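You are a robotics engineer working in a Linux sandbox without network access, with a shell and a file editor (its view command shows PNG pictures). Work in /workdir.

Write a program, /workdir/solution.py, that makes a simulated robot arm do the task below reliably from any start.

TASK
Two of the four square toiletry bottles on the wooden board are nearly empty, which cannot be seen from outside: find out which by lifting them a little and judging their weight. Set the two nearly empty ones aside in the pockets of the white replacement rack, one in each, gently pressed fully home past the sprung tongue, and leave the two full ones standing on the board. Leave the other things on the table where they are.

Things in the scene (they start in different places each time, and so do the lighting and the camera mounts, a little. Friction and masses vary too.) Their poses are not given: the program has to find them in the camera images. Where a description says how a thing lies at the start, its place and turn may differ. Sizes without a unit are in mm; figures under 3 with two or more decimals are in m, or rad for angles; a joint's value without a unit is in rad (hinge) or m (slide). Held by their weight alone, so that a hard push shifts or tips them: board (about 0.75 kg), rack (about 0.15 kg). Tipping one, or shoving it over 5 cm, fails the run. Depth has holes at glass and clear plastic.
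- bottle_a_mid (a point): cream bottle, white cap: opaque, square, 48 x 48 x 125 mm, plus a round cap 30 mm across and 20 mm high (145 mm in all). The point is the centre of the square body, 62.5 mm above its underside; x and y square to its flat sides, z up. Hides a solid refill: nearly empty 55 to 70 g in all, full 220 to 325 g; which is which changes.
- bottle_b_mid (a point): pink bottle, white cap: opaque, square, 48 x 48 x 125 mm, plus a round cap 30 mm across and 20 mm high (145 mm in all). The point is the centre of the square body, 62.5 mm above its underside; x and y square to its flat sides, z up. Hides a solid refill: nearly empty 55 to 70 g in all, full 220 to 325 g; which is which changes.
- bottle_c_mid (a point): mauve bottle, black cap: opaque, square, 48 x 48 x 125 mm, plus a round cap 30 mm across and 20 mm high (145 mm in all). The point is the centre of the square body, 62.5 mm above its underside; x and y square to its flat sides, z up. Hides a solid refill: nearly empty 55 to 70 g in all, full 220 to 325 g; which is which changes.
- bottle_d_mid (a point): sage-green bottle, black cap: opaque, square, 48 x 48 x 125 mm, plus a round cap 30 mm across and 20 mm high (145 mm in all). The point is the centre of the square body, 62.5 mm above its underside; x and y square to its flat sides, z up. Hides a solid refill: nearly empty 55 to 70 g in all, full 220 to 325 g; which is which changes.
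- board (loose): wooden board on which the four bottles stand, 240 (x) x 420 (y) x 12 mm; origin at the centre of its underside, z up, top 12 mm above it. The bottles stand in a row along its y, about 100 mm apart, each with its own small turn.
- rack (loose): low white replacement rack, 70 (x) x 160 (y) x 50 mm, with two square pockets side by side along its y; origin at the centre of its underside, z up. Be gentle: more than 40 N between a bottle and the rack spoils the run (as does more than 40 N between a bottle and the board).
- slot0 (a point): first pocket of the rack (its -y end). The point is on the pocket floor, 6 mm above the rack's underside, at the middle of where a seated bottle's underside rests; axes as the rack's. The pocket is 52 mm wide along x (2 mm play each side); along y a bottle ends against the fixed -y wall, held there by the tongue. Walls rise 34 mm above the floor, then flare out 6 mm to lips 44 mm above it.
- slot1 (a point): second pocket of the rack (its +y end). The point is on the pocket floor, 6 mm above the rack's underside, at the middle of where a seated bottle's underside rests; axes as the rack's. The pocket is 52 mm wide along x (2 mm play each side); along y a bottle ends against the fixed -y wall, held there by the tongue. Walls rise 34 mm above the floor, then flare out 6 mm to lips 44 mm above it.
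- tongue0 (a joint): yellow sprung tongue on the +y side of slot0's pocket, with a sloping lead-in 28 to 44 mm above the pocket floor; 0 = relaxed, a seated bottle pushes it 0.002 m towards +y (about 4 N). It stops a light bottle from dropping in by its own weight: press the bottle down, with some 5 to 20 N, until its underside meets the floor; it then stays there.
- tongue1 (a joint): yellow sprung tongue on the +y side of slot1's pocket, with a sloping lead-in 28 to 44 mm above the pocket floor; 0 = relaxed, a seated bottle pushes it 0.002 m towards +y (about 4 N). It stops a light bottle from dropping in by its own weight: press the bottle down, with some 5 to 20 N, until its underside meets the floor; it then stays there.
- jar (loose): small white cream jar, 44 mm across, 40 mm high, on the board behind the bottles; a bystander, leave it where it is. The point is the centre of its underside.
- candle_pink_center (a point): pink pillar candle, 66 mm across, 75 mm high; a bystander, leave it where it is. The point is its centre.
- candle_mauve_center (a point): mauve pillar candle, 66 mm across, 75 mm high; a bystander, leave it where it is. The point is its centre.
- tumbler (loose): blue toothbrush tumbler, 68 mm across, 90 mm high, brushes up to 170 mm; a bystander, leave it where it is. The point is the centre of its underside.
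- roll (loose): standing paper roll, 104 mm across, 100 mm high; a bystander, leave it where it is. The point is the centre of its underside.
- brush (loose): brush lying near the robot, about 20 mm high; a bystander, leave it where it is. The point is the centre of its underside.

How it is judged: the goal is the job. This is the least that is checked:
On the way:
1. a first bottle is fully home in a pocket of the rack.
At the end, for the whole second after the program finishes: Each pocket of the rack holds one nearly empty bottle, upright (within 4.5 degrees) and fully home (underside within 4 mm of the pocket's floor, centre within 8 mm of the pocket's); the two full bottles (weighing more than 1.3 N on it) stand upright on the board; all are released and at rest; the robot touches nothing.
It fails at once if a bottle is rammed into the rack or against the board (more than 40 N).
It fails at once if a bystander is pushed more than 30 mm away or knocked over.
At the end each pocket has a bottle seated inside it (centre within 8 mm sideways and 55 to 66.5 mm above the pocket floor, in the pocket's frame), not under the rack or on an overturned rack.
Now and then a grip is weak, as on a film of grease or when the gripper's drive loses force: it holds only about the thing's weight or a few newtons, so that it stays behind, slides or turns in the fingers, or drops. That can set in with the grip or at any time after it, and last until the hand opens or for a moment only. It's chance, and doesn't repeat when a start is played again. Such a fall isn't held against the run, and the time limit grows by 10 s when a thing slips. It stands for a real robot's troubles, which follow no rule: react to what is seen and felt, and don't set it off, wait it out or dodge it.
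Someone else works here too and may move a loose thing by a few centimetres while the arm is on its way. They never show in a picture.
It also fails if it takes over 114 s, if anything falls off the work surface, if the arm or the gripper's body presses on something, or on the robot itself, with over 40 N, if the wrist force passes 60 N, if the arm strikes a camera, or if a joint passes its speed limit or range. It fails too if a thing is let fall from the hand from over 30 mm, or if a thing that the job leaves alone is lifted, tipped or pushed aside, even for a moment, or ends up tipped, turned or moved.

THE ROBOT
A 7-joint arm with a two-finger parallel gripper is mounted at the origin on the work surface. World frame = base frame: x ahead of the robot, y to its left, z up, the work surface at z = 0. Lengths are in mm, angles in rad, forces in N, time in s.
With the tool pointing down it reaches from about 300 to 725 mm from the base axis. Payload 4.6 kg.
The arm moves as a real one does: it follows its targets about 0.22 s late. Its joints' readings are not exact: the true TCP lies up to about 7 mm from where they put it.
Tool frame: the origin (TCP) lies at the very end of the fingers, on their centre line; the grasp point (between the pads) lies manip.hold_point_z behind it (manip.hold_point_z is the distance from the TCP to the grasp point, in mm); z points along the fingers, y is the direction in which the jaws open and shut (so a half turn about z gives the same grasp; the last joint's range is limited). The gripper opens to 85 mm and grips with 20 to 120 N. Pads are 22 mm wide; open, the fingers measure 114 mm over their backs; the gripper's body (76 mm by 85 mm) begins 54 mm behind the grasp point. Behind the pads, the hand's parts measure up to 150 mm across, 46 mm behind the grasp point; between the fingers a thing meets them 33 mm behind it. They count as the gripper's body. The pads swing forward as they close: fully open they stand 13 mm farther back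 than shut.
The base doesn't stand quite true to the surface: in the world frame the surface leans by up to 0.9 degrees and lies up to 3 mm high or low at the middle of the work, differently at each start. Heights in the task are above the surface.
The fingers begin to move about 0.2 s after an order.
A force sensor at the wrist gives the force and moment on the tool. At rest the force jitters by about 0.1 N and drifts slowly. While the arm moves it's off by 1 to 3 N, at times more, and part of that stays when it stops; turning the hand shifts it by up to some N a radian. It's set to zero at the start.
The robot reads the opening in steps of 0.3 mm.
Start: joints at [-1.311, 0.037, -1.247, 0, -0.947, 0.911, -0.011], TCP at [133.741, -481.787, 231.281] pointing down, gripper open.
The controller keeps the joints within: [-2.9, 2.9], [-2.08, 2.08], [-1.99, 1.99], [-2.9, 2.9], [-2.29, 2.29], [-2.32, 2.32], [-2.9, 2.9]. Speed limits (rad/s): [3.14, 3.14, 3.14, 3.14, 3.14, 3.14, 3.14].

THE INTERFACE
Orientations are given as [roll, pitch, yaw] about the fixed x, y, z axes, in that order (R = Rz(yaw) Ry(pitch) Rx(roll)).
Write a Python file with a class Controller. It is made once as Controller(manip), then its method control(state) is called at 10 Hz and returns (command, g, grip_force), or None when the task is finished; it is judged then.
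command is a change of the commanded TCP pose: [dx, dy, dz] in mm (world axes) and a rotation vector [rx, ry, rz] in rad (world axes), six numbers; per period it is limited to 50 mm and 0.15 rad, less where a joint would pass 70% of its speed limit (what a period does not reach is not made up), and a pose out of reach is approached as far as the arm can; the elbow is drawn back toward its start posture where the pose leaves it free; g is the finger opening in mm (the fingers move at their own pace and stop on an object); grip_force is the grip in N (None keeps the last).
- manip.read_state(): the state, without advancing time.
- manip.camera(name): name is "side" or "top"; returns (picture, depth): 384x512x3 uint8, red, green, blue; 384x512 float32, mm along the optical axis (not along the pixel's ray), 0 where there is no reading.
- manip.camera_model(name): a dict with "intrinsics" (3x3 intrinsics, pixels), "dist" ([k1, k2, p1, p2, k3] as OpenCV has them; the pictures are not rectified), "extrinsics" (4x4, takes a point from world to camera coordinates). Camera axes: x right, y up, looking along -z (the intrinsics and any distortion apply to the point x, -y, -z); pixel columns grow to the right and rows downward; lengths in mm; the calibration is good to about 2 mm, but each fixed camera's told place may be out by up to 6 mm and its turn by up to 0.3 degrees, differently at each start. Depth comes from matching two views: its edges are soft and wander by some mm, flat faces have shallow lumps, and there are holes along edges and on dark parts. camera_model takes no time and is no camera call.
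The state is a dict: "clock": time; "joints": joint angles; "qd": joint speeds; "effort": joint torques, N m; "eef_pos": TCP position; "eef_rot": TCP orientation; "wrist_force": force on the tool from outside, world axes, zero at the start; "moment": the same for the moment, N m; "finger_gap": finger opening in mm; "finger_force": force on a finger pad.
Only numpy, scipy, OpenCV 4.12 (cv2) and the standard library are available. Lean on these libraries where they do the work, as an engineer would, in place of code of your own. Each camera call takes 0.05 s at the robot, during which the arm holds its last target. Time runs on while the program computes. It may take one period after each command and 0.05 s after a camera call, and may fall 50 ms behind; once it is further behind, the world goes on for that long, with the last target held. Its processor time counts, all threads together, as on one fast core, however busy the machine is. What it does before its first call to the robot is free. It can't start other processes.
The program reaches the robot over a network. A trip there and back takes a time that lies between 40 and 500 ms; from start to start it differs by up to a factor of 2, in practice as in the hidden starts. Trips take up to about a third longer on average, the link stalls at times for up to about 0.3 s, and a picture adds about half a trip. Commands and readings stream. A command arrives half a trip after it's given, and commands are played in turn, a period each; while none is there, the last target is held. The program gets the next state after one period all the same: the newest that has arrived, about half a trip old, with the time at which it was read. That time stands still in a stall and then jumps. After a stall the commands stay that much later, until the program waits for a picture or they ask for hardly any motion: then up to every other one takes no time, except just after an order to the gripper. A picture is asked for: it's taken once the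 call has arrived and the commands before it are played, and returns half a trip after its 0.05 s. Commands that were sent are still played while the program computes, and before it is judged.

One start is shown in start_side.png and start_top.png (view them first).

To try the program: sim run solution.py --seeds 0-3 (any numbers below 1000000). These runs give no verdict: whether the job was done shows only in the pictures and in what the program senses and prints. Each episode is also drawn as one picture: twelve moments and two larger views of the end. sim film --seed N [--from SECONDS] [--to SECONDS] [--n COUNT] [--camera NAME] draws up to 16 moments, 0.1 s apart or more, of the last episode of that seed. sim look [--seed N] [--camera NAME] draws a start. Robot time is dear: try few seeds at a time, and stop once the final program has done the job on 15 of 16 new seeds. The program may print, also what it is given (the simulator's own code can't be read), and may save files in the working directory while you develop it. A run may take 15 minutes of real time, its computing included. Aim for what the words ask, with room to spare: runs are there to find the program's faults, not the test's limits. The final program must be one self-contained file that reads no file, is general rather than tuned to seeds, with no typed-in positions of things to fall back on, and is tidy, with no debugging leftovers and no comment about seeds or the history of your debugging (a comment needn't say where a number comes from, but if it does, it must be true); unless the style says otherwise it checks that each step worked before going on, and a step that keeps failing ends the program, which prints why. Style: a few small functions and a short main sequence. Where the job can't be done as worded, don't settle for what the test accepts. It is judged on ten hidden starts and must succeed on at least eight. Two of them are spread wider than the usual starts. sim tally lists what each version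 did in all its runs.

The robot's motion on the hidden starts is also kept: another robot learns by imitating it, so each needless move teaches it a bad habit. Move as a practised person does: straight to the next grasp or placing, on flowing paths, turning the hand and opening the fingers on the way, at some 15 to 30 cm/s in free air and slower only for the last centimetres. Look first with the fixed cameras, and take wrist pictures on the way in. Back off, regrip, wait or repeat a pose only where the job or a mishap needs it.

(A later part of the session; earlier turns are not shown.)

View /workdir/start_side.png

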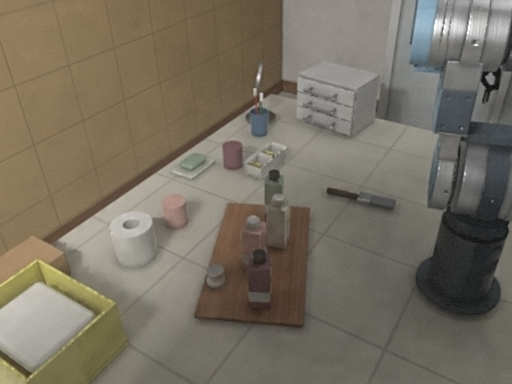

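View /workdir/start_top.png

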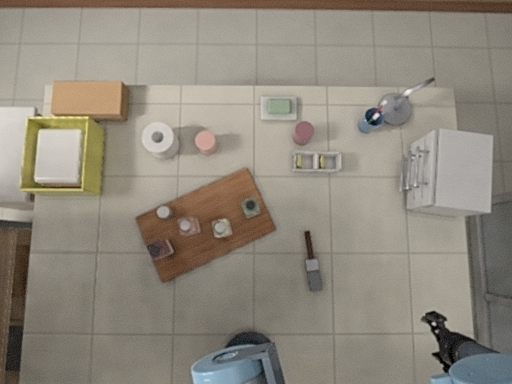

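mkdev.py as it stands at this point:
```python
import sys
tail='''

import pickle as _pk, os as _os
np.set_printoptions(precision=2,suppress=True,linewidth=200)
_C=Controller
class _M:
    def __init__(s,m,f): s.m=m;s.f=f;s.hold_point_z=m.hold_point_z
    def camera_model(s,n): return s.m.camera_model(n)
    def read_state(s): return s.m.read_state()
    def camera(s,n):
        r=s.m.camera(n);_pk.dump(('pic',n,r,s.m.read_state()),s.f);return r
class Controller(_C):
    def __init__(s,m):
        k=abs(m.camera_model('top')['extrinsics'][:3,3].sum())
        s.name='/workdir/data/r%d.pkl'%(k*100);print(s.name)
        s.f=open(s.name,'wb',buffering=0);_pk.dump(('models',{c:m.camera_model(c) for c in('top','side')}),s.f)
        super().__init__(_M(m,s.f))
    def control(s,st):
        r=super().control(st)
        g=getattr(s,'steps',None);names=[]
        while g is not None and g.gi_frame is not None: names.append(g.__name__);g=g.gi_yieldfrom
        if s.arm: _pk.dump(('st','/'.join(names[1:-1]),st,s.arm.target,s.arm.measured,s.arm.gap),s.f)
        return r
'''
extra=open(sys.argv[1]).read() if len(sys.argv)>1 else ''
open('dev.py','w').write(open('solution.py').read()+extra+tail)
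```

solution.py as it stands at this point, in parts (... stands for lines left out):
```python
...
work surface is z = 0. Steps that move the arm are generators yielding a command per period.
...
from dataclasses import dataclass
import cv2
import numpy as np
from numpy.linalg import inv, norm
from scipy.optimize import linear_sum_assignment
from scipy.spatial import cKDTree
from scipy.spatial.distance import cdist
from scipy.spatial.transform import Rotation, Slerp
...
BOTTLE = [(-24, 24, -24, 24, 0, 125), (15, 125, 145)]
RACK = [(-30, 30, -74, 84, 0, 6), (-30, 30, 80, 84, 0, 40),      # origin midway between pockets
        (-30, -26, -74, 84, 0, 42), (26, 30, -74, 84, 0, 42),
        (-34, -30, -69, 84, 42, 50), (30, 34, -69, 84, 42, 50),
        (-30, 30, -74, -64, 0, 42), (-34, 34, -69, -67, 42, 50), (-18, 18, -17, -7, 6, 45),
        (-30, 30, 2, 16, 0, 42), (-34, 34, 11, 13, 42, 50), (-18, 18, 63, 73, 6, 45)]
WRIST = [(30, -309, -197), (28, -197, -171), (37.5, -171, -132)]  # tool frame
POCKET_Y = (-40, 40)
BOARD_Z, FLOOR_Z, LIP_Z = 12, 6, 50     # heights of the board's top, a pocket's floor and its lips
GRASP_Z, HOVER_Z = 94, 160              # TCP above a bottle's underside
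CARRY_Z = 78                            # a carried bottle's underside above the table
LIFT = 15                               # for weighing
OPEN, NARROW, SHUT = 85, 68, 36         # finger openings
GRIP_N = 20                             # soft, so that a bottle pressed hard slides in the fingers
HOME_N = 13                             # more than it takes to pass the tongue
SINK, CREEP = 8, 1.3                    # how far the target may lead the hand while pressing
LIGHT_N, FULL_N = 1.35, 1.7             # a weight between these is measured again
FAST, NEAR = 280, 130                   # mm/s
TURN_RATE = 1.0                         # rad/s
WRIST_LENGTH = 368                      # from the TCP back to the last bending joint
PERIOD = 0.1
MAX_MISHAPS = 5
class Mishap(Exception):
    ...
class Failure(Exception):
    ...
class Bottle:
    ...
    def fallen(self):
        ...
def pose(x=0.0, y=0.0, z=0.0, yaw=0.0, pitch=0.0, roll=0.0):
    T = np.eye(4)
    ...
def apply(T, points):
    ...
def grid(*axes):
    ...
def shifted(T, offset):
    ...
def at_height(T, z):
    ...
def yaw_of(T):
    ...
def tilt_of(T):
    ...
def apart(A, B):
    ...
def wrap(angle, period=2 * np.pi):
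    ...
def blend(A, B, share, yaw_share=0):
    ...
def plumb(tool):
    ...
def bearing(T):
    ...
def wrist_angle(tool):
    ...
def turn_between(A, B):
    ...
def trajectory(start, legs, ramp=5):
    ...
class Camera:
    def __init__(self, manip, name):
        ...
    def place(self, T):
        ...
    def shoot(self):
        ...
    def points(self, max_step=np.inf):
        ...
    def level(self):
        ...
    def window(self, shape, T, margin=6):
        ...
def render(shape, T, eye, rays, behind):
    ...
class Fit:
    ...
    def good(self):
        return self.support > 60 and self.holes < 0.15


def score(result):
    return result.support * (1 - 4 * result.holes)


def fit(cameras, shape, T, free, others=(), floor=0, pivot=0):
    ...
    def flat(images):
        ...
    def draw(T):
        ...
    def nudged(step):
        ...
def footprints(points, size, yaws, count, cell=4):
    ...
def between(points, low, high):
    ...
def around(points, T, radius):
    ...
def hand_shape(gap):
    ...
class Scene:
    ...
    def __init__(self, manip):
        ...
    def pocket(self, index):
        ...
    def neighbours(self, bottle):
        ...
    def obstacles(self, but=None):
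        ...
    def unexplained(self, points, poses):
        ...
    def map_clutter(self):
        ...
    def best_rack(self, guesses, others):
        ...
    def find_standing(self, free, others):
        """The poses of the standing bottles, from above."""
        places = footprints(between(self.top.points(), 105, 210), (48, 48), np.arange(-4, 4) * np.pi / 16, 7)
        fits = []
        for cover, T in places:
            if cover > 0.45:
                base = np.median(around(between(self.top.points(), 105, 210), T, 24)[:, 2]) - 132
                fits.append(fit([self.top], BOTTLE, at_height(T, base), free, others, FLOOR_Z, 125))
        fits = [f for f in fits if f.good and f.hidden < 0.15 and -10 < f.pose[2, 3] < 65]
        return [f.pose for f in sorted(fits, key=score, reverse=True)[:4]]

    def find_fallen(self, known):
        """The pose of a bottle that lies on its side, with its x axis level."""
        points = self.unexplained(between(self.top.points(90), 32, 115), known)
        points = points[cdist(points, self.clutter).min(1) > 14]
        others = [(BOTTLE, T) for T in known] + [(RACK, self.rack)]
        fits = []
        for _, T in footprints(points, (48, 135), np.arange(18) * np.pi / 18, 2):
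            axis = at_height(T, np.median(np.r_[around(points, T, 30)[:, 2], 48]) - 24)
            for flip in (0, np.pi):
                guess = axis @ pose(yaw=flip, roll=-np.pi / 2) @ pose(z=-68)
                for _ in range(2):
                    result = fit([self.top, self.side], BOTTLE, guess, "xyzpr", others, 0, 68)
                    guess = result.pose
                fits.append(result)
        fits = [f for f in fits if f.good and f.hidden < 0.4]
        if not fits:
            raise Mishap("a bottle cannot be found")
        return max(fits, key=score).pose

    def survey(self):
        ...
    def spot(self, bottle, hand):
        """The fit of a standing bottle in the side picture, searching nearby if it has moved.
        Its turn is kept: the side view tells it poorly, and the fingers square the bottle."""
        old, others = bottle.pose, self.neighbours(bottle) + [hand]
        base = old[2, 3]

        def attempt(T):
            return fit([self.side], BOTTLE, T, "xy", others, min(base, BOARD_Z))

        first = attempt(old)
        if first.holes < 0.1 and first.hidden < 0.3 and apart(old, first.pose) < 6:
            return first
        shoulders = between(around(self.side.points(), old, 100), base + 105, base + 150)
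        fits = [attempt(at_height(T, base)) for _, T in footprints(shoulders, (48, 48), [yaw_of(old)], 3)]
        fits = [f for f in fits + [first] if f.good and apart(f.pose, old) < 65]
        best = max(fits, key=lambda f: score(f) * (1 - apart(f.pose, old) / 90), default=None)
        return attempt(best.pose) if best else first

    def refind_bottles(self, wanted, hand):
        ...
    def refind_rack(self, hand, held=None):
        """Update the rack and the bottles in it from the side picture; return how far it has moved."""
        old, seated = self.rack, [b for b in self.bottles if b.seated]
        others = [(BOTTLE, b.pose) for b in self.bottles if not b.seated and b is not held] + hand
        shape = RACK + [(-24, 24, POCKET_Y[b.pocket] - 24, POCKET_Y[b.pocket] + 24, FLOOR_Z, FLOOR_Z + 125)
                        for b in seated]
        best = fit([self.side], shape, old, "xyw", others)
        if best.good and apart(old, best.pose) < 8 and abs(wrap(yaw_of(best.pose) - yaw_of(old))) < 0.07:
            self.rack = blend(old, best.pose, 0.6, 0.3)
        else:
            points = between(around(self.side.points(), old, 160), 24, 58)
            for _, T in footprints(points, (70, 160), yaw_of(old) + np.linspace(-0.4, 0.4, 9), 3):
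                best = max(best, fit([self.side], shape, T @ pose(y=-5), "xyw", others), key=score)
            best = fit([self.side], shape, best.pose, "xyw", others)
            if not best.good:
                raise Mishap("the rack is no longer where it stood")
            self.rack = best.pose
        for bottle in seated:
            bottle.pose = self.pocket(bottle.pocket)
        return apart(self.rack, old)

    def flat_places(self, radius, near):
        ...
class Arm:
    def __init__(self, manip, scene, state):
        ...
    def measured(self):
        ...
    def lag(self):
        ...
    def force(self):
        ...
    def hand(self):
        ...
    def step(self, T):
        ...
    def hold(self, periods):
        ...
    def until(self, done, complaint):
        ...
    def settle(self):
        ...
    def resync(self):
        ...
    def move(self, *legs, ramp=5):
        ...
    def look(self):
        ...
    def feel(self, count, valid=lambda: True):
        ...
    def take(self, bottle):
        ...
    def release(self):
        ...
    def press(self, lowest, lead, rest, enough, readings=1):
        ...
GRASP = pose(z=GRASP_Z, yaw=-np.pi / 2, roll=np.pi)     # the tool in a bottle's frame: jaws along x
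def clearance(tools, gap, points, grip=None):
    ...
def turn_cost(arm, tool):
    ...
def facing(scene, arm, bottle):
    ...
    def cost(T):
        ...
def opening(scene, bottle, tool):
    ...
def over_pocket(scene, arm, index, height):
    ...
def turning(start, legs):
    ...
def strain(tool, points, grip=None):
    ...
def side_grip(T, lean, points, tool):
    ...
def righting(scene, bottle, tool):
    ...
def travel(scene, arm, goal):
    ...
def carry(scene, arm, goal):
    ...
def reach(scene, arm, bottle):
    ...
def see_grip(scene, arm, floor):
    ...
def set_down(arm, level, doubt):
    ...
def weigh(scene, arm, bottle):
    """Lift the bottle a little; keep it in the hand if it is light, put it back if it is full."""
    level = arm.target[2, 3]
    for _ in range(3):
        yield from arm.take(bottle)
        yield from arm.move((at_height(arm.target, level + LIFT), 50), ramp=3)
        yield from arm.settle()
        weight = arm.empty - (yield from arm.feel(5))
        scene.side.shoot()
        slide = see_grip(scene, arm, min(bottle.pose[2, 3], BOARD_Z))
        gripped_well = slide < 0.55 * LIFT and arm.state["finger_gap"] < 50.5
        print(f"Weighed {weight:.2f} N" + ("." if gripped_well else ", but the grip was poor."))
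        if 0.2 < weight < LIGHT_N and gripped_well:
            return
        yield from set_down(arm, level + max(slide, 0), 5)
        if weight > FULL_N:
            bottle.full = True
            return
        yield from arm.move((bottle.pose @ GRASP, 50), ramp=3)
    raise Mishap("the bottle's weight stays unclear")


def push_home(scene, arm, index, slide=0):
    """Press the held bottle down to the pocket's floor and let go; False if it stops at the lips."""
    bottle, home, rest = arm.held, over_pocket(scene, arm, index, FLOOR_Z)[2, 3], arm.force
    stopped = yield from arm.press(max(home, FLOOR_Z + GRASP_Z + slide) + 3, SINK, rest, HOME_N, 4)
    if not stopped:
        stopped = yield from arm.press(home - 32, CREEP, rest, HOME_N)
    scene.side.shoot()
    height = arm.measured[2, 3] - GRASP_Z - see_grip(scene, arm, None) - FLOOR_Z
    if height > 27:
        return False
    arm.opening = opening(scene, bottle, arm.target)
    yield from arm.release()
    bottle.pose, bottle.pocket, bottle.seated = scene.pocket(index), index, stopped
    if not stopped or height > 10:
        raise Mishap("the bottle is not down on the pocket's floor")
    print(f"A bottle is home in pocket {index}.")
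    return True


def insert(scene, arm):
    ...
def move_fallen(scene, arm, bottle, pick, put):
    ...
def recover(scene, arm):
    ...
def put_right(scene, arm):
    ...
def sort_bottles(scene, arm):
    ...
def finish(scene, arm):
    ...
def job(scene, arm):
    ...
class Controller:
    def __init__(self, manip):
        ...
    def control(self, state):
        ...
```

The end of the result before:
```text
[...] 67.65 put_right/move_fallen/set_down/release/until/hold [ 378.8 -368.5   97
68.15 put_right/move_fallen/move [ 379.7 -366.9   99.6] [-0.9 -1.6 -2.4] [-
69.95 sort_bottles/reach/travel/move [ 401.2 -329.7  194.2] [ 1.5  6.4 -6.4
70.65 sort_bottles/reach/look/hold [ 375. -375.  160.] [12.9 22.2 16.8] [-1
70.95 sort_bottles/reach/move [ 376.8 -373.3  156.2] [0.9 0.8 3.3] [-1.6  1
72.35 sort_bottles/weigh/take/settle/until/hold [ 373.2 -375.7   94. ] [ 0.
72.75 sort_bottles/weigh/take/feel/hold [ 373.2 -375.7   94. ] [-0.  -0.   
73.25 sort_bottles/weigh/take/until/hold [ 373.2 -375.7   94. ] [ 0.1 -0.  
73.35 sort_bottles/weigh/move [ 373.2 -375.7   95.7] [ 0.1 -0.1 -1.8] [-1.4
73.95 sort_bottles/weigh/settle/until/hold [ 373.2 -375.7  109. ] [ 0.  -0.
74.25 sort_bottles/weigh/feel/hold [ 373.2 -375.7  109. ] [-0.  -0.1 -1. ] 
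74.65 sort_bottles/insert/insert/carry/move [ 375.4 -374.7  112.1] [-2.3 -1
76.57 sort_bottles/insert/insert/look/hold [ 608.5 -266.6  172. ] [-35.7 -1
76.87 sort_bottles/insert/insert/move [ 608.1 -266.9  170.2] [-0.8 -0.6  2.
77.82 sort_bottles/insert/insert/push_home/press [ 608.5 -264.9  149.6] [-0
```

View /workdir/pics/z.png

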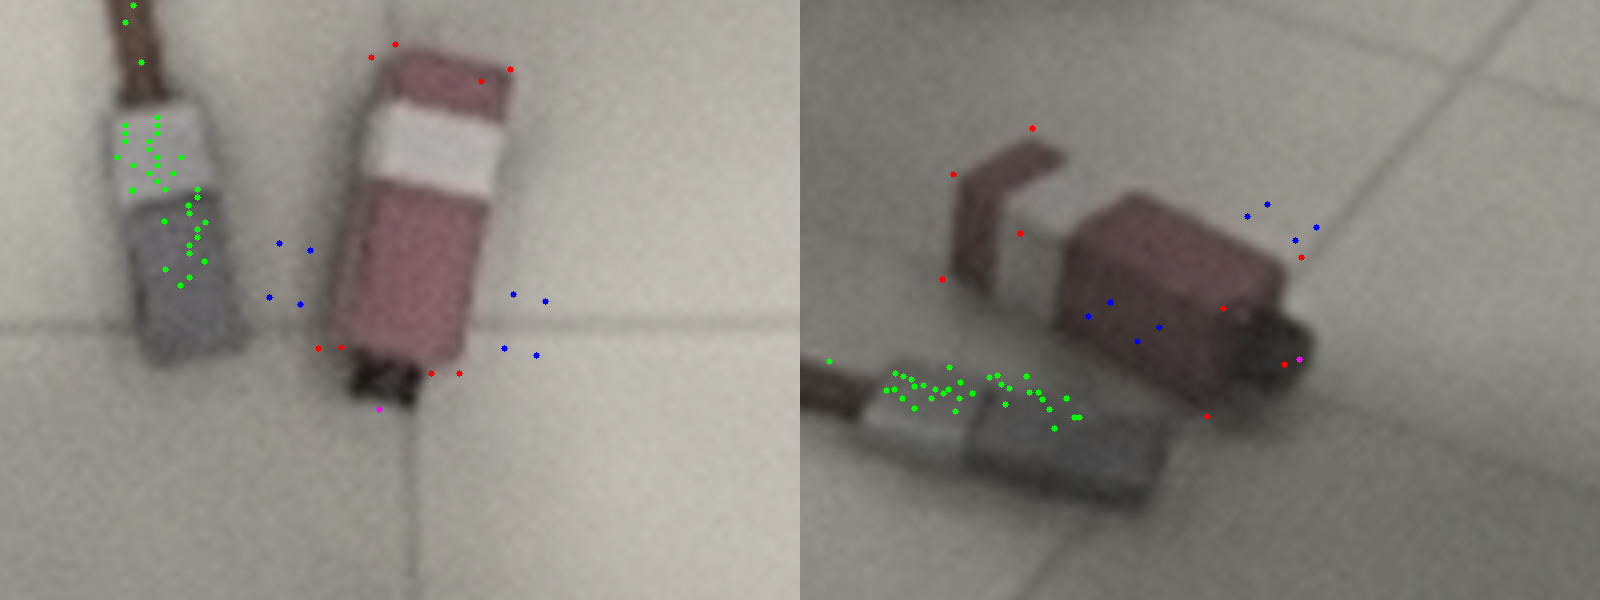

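```bash
cd /workdir; sim run solution.py --seeds 300-315 > /tmp/final.txt; grep -v -e drawn -e printed -e 'is home in' /tmp/final.txt | sed 's/(forces smoothed.*limit)//' | tr '\n' ' ' | sed 's/seed 3/\nseed 3/g; s/  */ /g; s/Weighed //g'; echo; python3 - <<'E'
import re,cv2,numpy as np
F=re.findall(r'picture: (\S+)',open('/tmp/final.txt').read())
T=[cv2.putText(cv2.imread(f)[745:1065,680:1100].copy(),f[-7:-4],(5,20),0,.7,(0,255,255),2) for f in F]
cv2.imwrite('/workdir/pics/z.png',np.vstack([np.hstack(T[i:i+4]) for i in range(0,16,4)]))
E
```

View /workdir/pics/z.png

```text

seed 300: ran (54.24 s, 1.24 s of it while the program computed) peaks : {'wrist_N': 13.85, 'joint_speed': 0.31}; upsets: ['rack was moved 15 mm at 10.8 s'] 0.71 N. 2.47 N. 0.55 N. Done: both light bottles are home. 
seed 301: ran (76.56 s, 2.17 s of it while the program computed) peaks : {'wrist_N': 19.45, 'joint_speed': 0.26}; upsets: ['rack was moved 23 mm at 27.3 s'] 3.16 N. 3.25 N. 0.91 N. 0.39 N, but the grip was poor. 0.73 N. At 69 s: a bottle is no longer where it stood. Done: both light bottles are home. 
seed 302: ran (41.78 s, 1.08 s of it while the program computed) peaks : {'wrist_N': 18.18, 'joint_speed': 0.22}; upsets: ['rack was moved 35 mm at 9.5 s'] 0.87 N. 0.90 N. Done: both light bottles are home. 
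seed 303: ran (56.33 s, 1.01 s of it while the program computed) peaks : {'wrist_N': 18.79, 'joint_speed': 0.27} 0.89 N. 2.14 N, but the grip was poor. 2.73 N. 0.83 N. Done: both light bottles are home. 
seed 304: ran (62.08 s, 1.34 s of it while the program computed) peaks : {'wrist_N': 19.95, 'joint_speed': 0.38} 2.76 N. 2.60 N. 0.73 N. 0.69 N. Done: both light bottles are home. 
seed 305: ran (65.41 s, 1.43 s of it while the program computed) peaks : {'wrist_N': 16.73, 'joint_speed': 0.23}; upsets: ['rack was moved 32 mm at 3.3 s'] 2.89 N. 3.01 N. 0.76 N. 0.71 N. Done: both light bottles are home. 
seed 306: ran (46.09 s, 1.27 s of it while the program computed) peaks : {'wrist_N': 13.9, 'joint_speed': 0.24}; upsets: ['rack was moved 31 mm at 2.0 s'] 2.88 N. 0.75 N. 0.77 N. Done: both light bottles are home. 
seed 307: ran (46.93 s, 0.95 s of it while the program computed) peaks : {'wrist_N': 18.52, 'joint_speed': 0.33} 0.76 N. 2.92 N. 0.80 N. Done: both light bottles are home. 
seed 308: ran (66.29 s, 1.99 s of it while the program computed) peaks : {'wrist_N': 22.73, 'joint_speed': 0.31}; upsets: ['rack was moved 21 mm at 17.8 s'] At 4 s: a bottle is no longer where it stood. 0.88 N. 2.45 N. 2.87 N. 0.72 N. Done: both light bottles are home. 
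seed 309: ran (48.27 s, 1.18 s of it while the program computed) peaks : {'wrist_N': 19.04, 'joint_speed': 0.25} 0.19 N, but the grip was poor. 0.80 N. 0.74 N. Done: both light bottles are home. 
seed 310: ran (67.86 s, 1.06 s of it while the program computed) peaks : {'wrist_N': 20.72, 'joint_speed': 0.25} 0.25 N, but the grip was poor. 0.78 N. 0.37 N, but the grip was poor. 2.94 N. 2.85 N. 0.78 N. Done: both light bottles are home. 
seed 311: ran (50.56 s, 1.2 s of it while the program computed) peaks : {'wrist_N': 21.87, 'joint_speed': 0.29} 3.37 N. 0.06 N, but the grip was poor. 0.83 N. 0.73 N. Done: both light bottles are home. 
seed 312: ran (57.18 s, 1.41 s of it while the program computed) peaks : {'wrist_N': 19.57, 'joint_speed': 0.33}; upsets: ['rack was moved 31 mm at 18.1 s'] 2.88 N. 0.65 N. 2.42 N. 0.77 N. Done: both light bottles are home. 
seed 313: ran (62.26 s, 1.48 s of it while the program computed) peaks : {'wrist_N': 17.76, 'joint_speed': 0.29}; upsets: ['rack was moved 16 mm at 2.7 s'] 0.23 N, but the grip was poor. 0.60 N. 3.12 N. 2.64 N. 0.70 N. Done: both light bottles are home. 
seed 314: ran (59.9 s, 1.33 s of it while the program computed) peaks : {'wrist_N': 42.99, 'joint_speed': 0.29}; upsets: ['rack was moved 18 mm at 9.1 s'] 0.70 N. 2.94 N. 1.38 N, but the grip was poor. 2.85 N. 0.77 N. Done: both light bottles are home. 
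seed 315: ran (56.3 s, 1.19 s of it while the program computed) peaks : {'wrist_N': 13.96, 'joint_speed': 0.31} 0.71 N. 3.25 N. 2.23 N. 0.83 N. Done: both light bottles are home. 16 run
```

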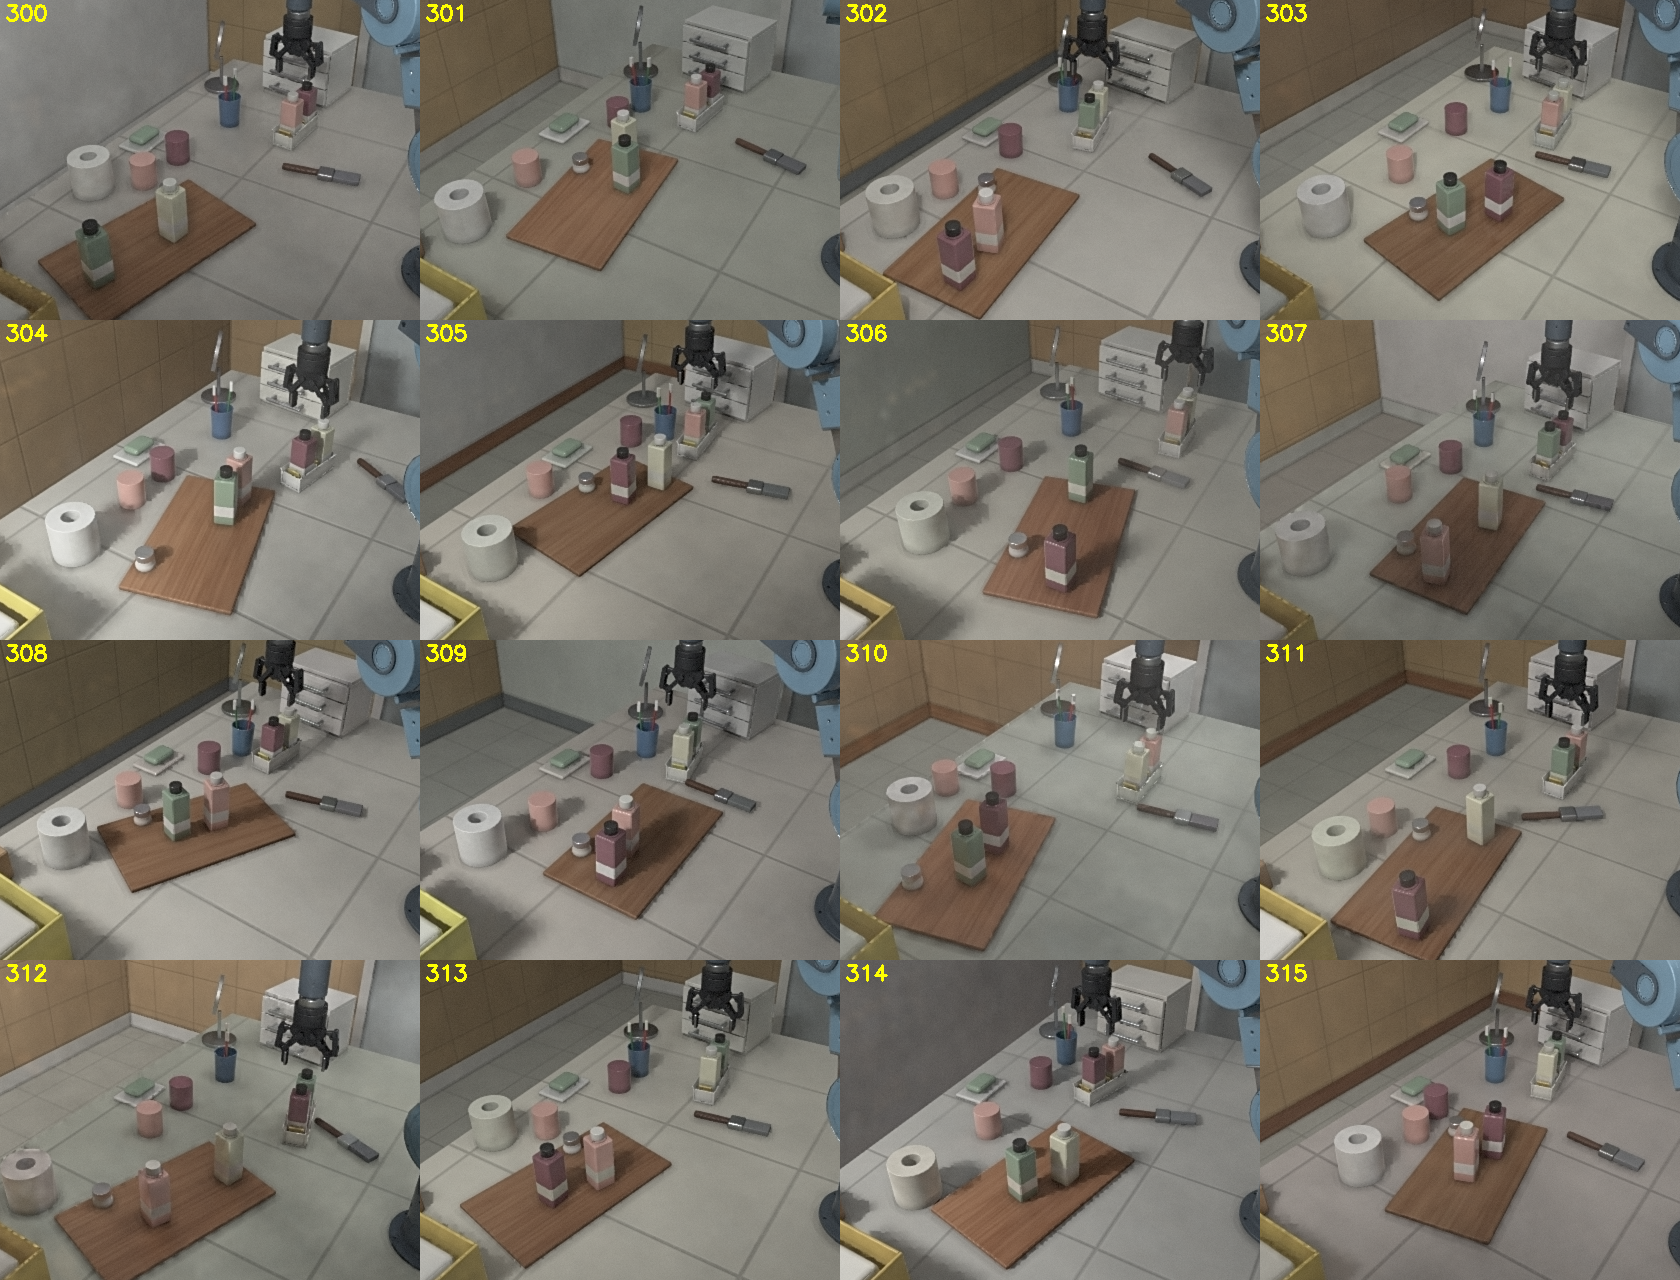

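```bash
cd /workdir; cat > x_dbg.py <<'E'

_spot=Scene.spot
def spot(self,b,h):
    r=_spot(self,b,h)
    if r.holes>.08 or not r.good: print('spot',b.pose[:3,3],r.pose[:3,3],r.support,'%.2f %.2f'%(r.holes,r.hidden))
    return r
Scene.spot=spot
E
python3 mkdev.py x_dbg.py; for s in 301 308 314; do sim run dev.py --seeds $s | grep -v -e drawn -e 'home in'; done
```

```text
seed 301: ran (74.33 s, 1.92 s of it while the program computed)
  peaks (forces smoothed over 0.04 s; joint_speed as a share of its limit): {'wrist_N': 17.08, 'joint_speed': 0.26}; upsets: ['rack was moved 23 mm at 38.5 s']
  printed:
    /workdir/data/r173882.pkl
    spot [617.32 -43.86  12.  ] [619.23 -43.82  12.  ] 342 0.10 0.02
    Weighed 3.09 N.
    Weighed 0.44 N, but the grip was poor.
    Weighed 0.86 N, but the grip was poor.
    Weighed 3.29 N.
    spot [590.1  249.64  12.  ] [590.16 248.91  12.  ] 1176 0.09 0.00
    spot [618.27 -43.84  12.  ] [619.56 -43.67  12.  ] 331 0.12 0.01
    Weighed 0.76 N.
    spot [618.27 -43.84  12.  ] [618.45 -44.14  12.  ] 306 0.16 0.02
    Weighed 0.66 N.
    Done: both light bottles are home.
1 run
seed 308: ran (58.66 s, 1.64 s of it while the program computed)
  peaks (forces smoothed over 0.04 s; joint_speed as a share of its limit): {'wrist_N': 19.42, 'joint_speed': 0.31}; upsets: ['rack was moved 21 mm at 9.4 s']
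  printed:
    /workdir/data/r171985.pkl
    spot [473.83 -35.55  12.  ] [475.1  -34.42  12.  ] 869 0.10 0.00
    Weighed 0.90 N.
    Weighed 2.64 N.
    Weighed 2.80 N.
    Weighed 0.62 N.
    Done: both light bottles are home.
1 run
seed 314: ran (56.18 s, 1.88 s of it while the program computed)
  peaks (forces smoothed over 0.04 s; joint_speed as a share of its limit): {'wrist_N': 18.66, 'joint_speed': 0.29}; upsets: ['rack was moved 18 mm at 9.2 s']
  printed:
    /workdir/data/r169022.pkl
    Weighed 0.73 N.
    Weighed 2.90 N.
    spot [538.18 300.99  12.  ] [539.21 301.59  12.  ] 1143 0.12 0.00
    spot [514.89 207.59  12.  ] [514.58 207.84  12.  ] 1125 0.09 0.00
    Weighed 2.89 N.
    Weighed 0.68 N.
    Done: both light bottles are home.
1 run
```

```bash
cd /workdir; python3 - <<'E'
s=open('solution.py').read()
def rep(a,b):
    global s
    assert s.count(a)==1,a
    s=s.replace(a,b)
rep("self.support > 60 and self.holes < 0.15","self.support > 60 and self.holes < 0.3")
rep("(1 - 4 * result.holes)","(1 - 3 * result.holes)")
rep("if f.good and f.hidden < 0.15 and","if f.good and max(f.holes, f.hidden) < 0.15 and")
rep("if f.good and f.hidden < 0.4]","if f.good and f.holes < 0.15 and f.hidden < 0.4]")
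rep("first.holes < 0.1 and","first.holes < 0.2 and")
rep("        if best.good and apart(old, best.pose) < 8 and abs(wrap(yaw_of(best.pose) - yaw_of(old))) < 0.07:\n",
    "        turn = abs(wrap(yaw_of(best.pose) - yaw_of(old)))\n        if best.good and best.holes < 0.15 and apart(old, best.pose) < 8 and turn < 0.07:\n")
rep("        yield from set_down(arm, level + max(slide, 0), 5)\n",
'''        slide = max(slide, 0)
        early = slide if slide > 4 else 0       # it may have slid farther than it seems
        yield from set_down(arm, level + slide + early, early + 4)
''')
rep("    stopped = yield from arm.press(max(home, FLOOR_Z + GRASP_Z + slide) + 3, SINK, rest, HOME_N, 4)\n",
'''    creep_from = max(home, FLOOR_Z + GRASP_Z + slide) + (8 if slide > 7 else 3)
    stopped = yield from arm.press(creep_from, SINK, rest, HOME_N, 4)
''')
open('solution.py','w').write(s)
E
cat > x_mom.py <<'E'

_step=Arm.step;_slack=[False];_n=[0]
def step(self,T):
    for c,g,f in _step(self,T): yield c,(50.5 if g==SHUT and _slack[0] else g),f
Arm.step=step
_take=Arm.take;_feel=Arm.feel;_sg=see_grip
def take(self,b):
    _n[0]+=1;_slack[0]=_n[0] in(1,3);yield from _take(self,b)
def feel(self,n,*a):
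    if n==5:_slack[0]=False;yield from self.hold(3 if _n[0] in(1,3) else 0)
    return (yield from _feel(self,n,*a))
def see_grip(*a):
    r=_sg(*a)
    if r>8:print('slide',r);r=8.5
    return r
Arm.take=take;Arm.feel=feel
E
python3 mkdev.py x_mom.py; sim run dev.py --seeds 314 | grep -v drawn;  OMP_NUM_THREADS=1 python3 t6.py data/r173882.pkl data/r171985.pkl data/r171643.pkl data/r170215.pkl | head -4
```

```text
seed 314: ran (64.63 s, 1.72 s of it while the program computed)
  peaks (forces smoothed over 0.04 s; joint_speed as a share of its limit): {'wrist_N': 19.34, 'joint_speed': 0.28}; upsets: ['rack was moved 18 mm at 14.1 s']
  printed:
    /workdir/data/r169022.pkl
    slide 15.38218276761458
    Weighed -0.77 N, but the grip was poor.
    Weighed 0.81 N.
    A bottle is home in pocket 0.
    slide 15.553635271605387
    Weighed -1.90 N, but the grip was poor.
    Weighed 2.75 N.
    Weighed 3.06 N.
    Weighed 0.85 N.
    A bottle is home in pocket 1.
    Done: both light bottles are home.
1 run
one 45 lost 0 pos [1.8 2.  2.2 2.3 2.3 2.3 2.5 2.5] yaw [12.9 13.1 13.2 13.3 13.4 13.5 13.7 14.1] others [1.7 1.7 1.8 1.8 1.8 2.  2.2 2.3 2.3 2.3 2.5 2.5]
all 45 lost 0 pos [1.9 2.  2.1 2.1 2.2 2.2 2.2 2.3] yaw [3.8 3.8 4.1 4.2 4.3 4.3 4.4 4.6] others [ 2.7  2.7  3.8  3.9  3.9  3.9  4.3  4.3  8.6  9.6 10.9 11. ]
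rack 55 lost 0 pos [1.2 1.2 1.3 1.3 1.3 1.3 1.3 1.3] yaw [1.7 1.8 1.8 2.5 2.5 2.5 2.5 2.5] others [0. 0. 0. 0. 0. 0. 0. 0. 0. 0. 0. 0.]
none 15 lost 0 pos [0.6 0.6 0.7 0.8 0.9 1.  1.1 1.1] yaw [0. 0. 0. 0. 0. 0. 0. 0.] others [0.3 0.3 0.5 0.5 0.6 0.6 0.7 0.8 0.9 1.  1.1 1.1]
```

```bash
cd /workdir; sim run solution.py --seeds 400-415 > /tmp/final.txt; grep -v -e drawn -e printed -e 'is home in' /tmp/final.txt | sed 's/(forces smoothed.*limit)//' | tr '\n' ' ' | sed 's/seed 4/\nseed 4/g; s/  */ /g; s/Weighed //g'; echo; python3 - <<'E'
import re,cv2,numpy as np
F=re.findall(r'picture: (\S+)',open('/tmp/final.txt').read())
T=[cv2.putText(cv2.imread(f)[745:1085,660:1100].copy(),f[-7:-4],(5,20),0,.7,(0,255,255),2) for f in F]
cv2.imwrite('/workdir/pics/z.png',np.vstack([np.hstack(T[i:i+4]) for i in range(0,16,4)]))
E
grep -n -i -e seed -e 'print(' -e 'open(' solution.py; sim tally solution.py | tail -8
```

View /workdir/pics/z.png

```text

seed 400: ran (38.99 s, 0.86 s of it while the program computed) peaks : {'wrist_N': 16.83, 'joint_speed': 0.25} 0.90 N. 0.87 N. Done: both light bottles are home. 
seed 401: ran (54.58 s, 1.33 s of it while the program computed) peaks : {'wrist_N': 17.01, 'joint_speed': 0.23}; upsets: ['rack was moved 19 mm at 8.9 s'] 0.80 N. 2.48 N. 2.95 N. 0.93 N. Done: both light bottles are home. 
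seed 402: ran (44.58 s, 1.4 s of it while the program computed) peaks : {'wrist_N': 17.95, 'joint_speed': 0.24}; upsets: ['rack was moved 20 mm at 2.6 s'] 0.81 N. 2.62 N. 0.90 N. Done: both light bottles are home. 
seed 403: ran (60.58 s, 1.5 s of it while the program computed) peaks : {'wrist_N': 16.89, 'joint_speed': 0.26}; upsets: ['rack was moved 28 mm at 9.9 s'] 0.81 N. 3.04 N. 2.77 N. 0.99 N. Done: both light bottles are home. 
seed 404: ran (53.46 s, 1.62 s of it while the program computed) peaks : {'wrist_N': 16.8, 'joint_speed': 0.23}; upsets: ['rack was moved 27 mm at 18.6 s'] 3.15 N. 0.90 N. 0.76 N. Done: both light bottles are home. 
seed 405: ran (44.89 s, 1.1 s of it while the program computed) peaks : {'wrist_N': 20.76, 'joint_speed': 0.24} 0.65 N. 0.83 N. Done: both light bottles are home. 
seed 406: ran (58.61 s, 1.39 s of it while the program computed) peaks : {'wrist_N': 19.25, 'joint_speed': 0.29} 3.01 N. 3.01 N. 0.85 N. 0.88 N. Done: both light bottles are home. 
seed 407: ran (57.56 s, 1.19 s of it while the program computed) peaks : {'wrist_N': 14.25, 'joint_speed': 0.36} 2.56 N. 0.85 N. 2.67 N. 0.82 N. Done: both light bottles are home. 
seed 408: ran (60.24 s, 1.62 s of it while the program computed) peaks : {'wrist_N': 26.04, 'joint_speed': 0.28}; upsets: ['rack was moved 26 mm at 2.2 s'] 0.72 N. 2.74 N. 2.97 N. 0.79 N. The bottle caught on the rack. Done: both light bottles are home. 
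seed 409: ran (52.26 s, 1.12 s of it while the program computed) peaks : {'wrist_N': 19.6, 'joint_speed': 0.27} 2.71 N. 0.62 N. 0.95 N. Done: both light bottles are home. 
seed 410: ran (58.41 s, 1.18 s of it while the program computed) peaks : {'wrist_N': 17.0, 'joint_speed': 0.32} 2.30 N. 0.59 N. 0.33 N, but the grip was poor. 2.75 N. 0.57 N. Done: both light bottles are home. 
seed 411: ran (38.68 s, 1.27 s of it while the program computed) peaks : {'wrist_N': 15.31, 'joint_speed': 0.22}; upsets: ['rack was moved 29 mm at 9.5 s'] 0.77 N. 0.87 N. Done: both light bottles are home. 
seed 412: ran (42.88 s, 1.02 s of it while the program computed) peaks : {'wrist_N': 14.46, 'joint_speed': 0.32} 2.46 N. 0.78 N. 0.81 N. Done: both light bottles are home. 
seed 413: ran (39.5 s, 1.3 s of it while the program computed) peaks : {'wrist_N': 13.92, 'joint_speed': 0.38}; upsets: ['rack was moved 29 mm at 9.1 s'] 0.61 N. 0.63 N. Done: both light bottles are home. 
seed 414: ran (51.33 s, 0.97 s of it while the program computed) peaks : {'wrist_N': 15.02, 'joint_speed': 0.28} 0.93 N. 2.80 N. 0.67 N. Done: both light bottles are home. 
seed 415: ran (40.92 s, 1.01 s of it while the program computed) peaks : {'wrist_N': 18.17, 'joint_speed': 0.25} 0.66 N. 0.61 N. Done: both light bottles are home. 16 run 
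804:        print(f"Weighed {weight:.2f} N" + ("." if gripped_well else ", but the grip was poor."))
833:    print(f"A bottle is home in pocket {index}.")
852:            print("The bottle caught on the rack.")
945:            print("Done: both light bottles are home.")
948:            print(f"At {arm.state['clock']:.0f} s: {mishap}.")
965:            print(f"Stopped: {reason}.")
version 14, dev.py: 1 runs, on seeds 106; peak wrist force 17 N, highest fall 0 mm, largest shift of a thing to be left alone 540 mm
version 15, solution.py: 8 runs, on seeds 200-207; peak wrist force 21 N, highest fall 0 mm, largest shift of a thing to be left alone 624 mm
version 16, dev.py: 1 runs, on seeds 201; peak wrist force 33 N, highest fall 6 mm, largest shift of a thing to be left alone 536 mm
version 17, dev.py: 1 runs, on seeds 207; peak wrist force 24 N, highest fall 3 mm, largest shift of a thing to be left alone 579 mm
version 18, solution.py: 16 runs, on seeds 300-315; peak wrist force 43 N, highest fall 2 mm, largest shift of a thing to be left alone 662 mm
version 19, dev.py: 3 runs, on seeds 301,308,314; peak wrist force 19 N, highest fall 2 mm, largest shift of a thing to be left alone 566 mm
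version 20, dev.py: 1 runs, on seeds 314; peak wrist force 19 N, highest fall 0 mm, largest shift of a thing to be left alone 528 mm
version 21, solution.py as it stands: 16 runs, on seeds 400-415; peak wrist force 26 N, highest fall 2 mm, largest shift of a thing to be left alone 677 mm
```

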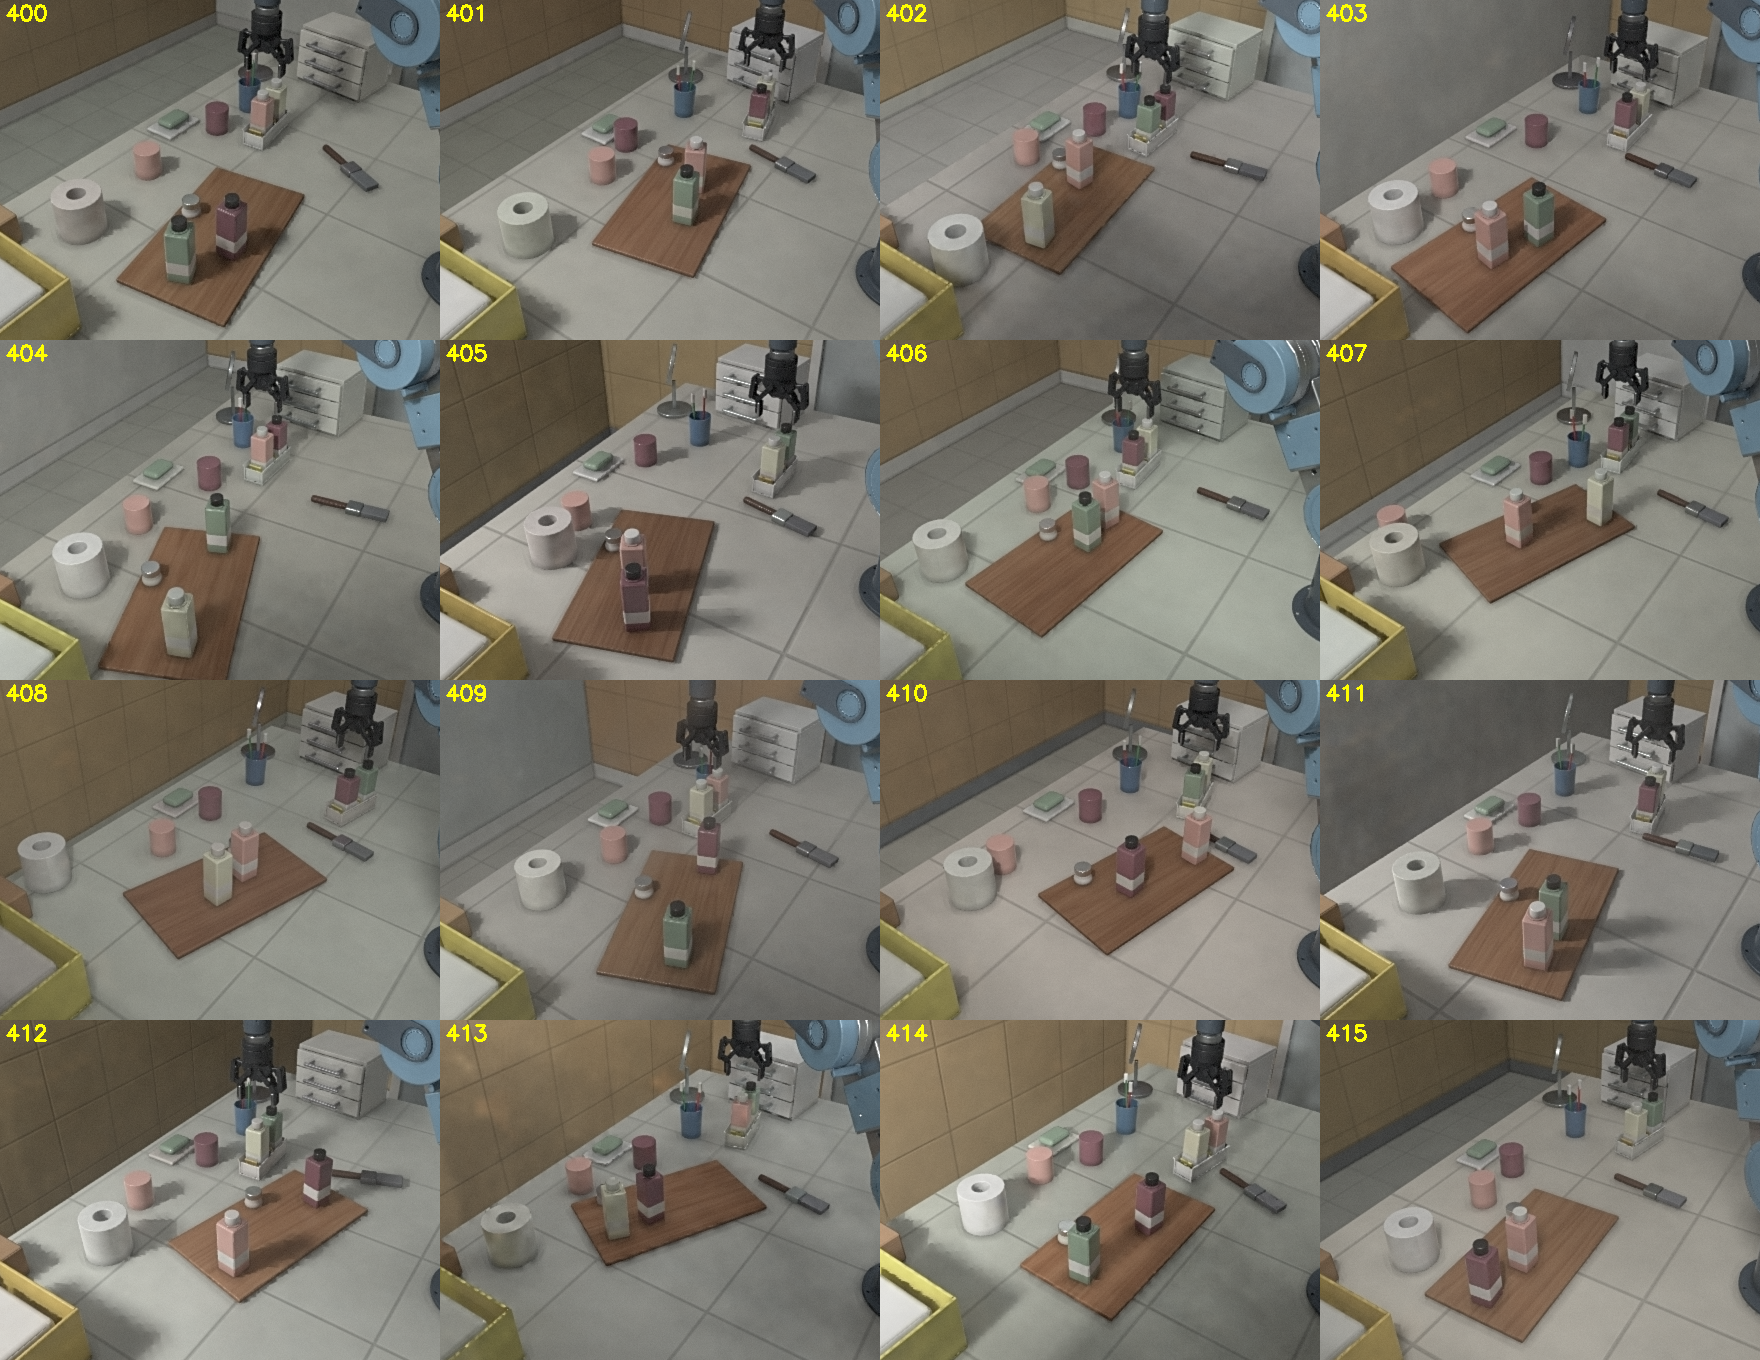

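```bash
cd /workdir; sim tally | cut -c1-220; python3 - <<'E'
import re,cv2,numpy as np,subprocess
F=re.findall(r'picture: (\S+)',open('/tmp/final.txt').read())
T=[cv2.putText(cv2.imread(f)[760:1030,100:500].copy(),f[-7:-4],(5,20),0,.7,(0,255,255),2) for f in F]
S=[cv2.resize(cv2.imread(f)[45:215,40:292],(400,270),interpolation=2) for f in F]
E=[cv2.resize(cv2.imread(f)[765:1105,680:1184],(400,270),interpolation=3) for f in F]
k=[0,3,7,8,13,15]
cv2.imwrite('/workdir/pics/z.png',np.vstack([np.hstack([S[i],E[i],T[i]]) for i in k]))
E
```

View /workdir/pics/z.png

```text
versions 1-9: 30 runs
version 10, dev.py: 1 runs, on seeds 2; peak wrist force 28 N, highest fall 9 mm, largest shift of a thing to be left alone 333 mm
version 11, dev.py: 2 runs, on seeds 11-12; peak wrist force 24 N, highest fall 0 mm, largest shift of a thing to be left alone 727 mm
version 12, solution.py: 8 runs, on seeds 100-107; peak wrist force 34 N, highest fall 2 mm, largest shift of a thing to be left alone 660 mm
version 13, dev.py: 1 runs, on seeds 106; peak wrist force 34 N, highest fall 0 mm, largest shift of a thing to be left alone 541 mm
version 14, dev.py: 1 runs, on seeds 106; peak wrist force 17 N, highest fall 0 mm, largest shift of a thing to be left alone 540 mm
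version 15, solution.py: 8 runs, on seeds 200-207; peak wrist force 21 N, highest fall 0 mm, largest shift of a thing to be left alone 624 mm
version 16, dev.py: 1 runs, on seeds 201; peak wrist force 33 N, highest fall 6 mm, largest shift of a thing to be left alone 536 mm
version 17, dev.py: 1 runs, on seeds 207; peak wrist force 24 N, highest fall 3 mm, largest shift of a thing to be left alone 579 mm
version 18, solution.py: 16 runs, on seeds 300-315; peak wrist force 43 N, highest fall 2 mm, largest shift of a thing to be left alone 662 mm
version 19, dev.py: 3 runs, on seeds 301,308,314; peak wrist force 19 N, highest fall 2 mm, largest shift of a thing to be left alone 566 mm
version 20, dev.py: 1 runs, on seeds 314; peak wrist force 19 N, highest fall 0 mm, largest shift of a thing to be left alone 528 mm
version 21, solution.py as it stands: 16 runs, on seeds 400-415; peak wrist force 26 N, highest fall 2 mm, largest shift of a thing to be left alone 677 mm
```

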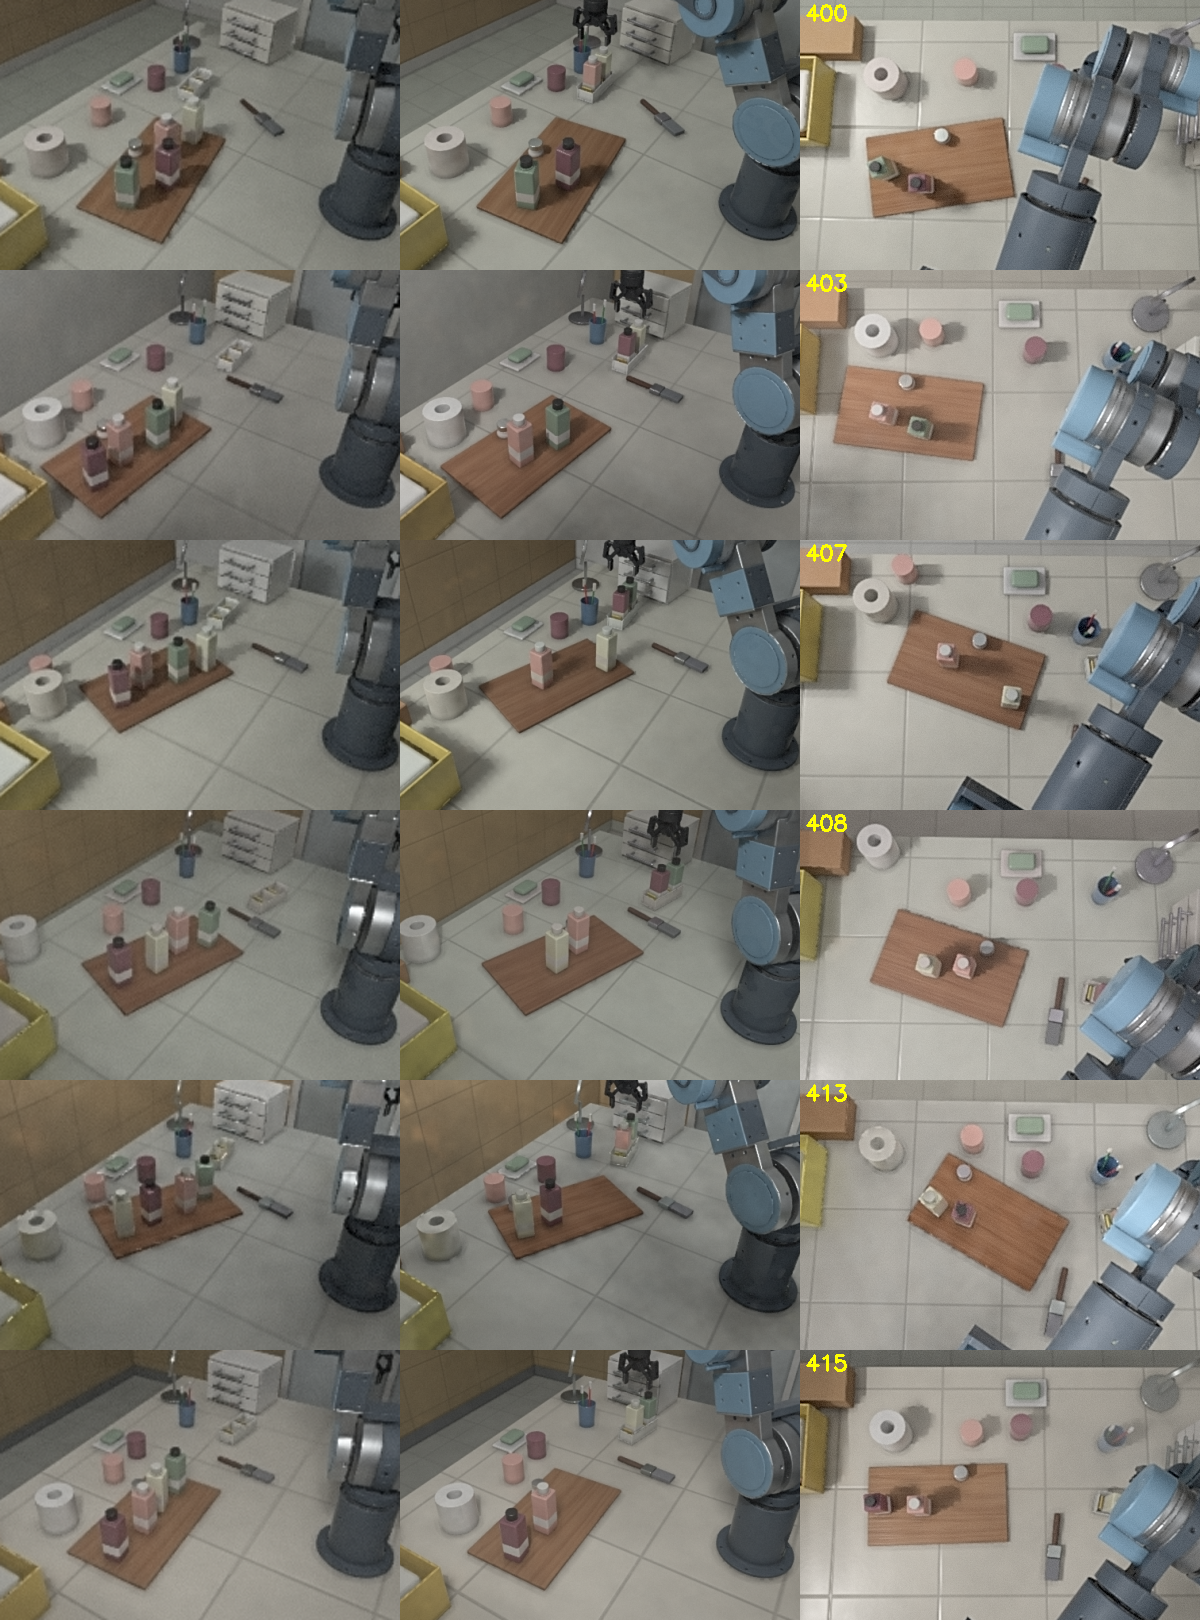

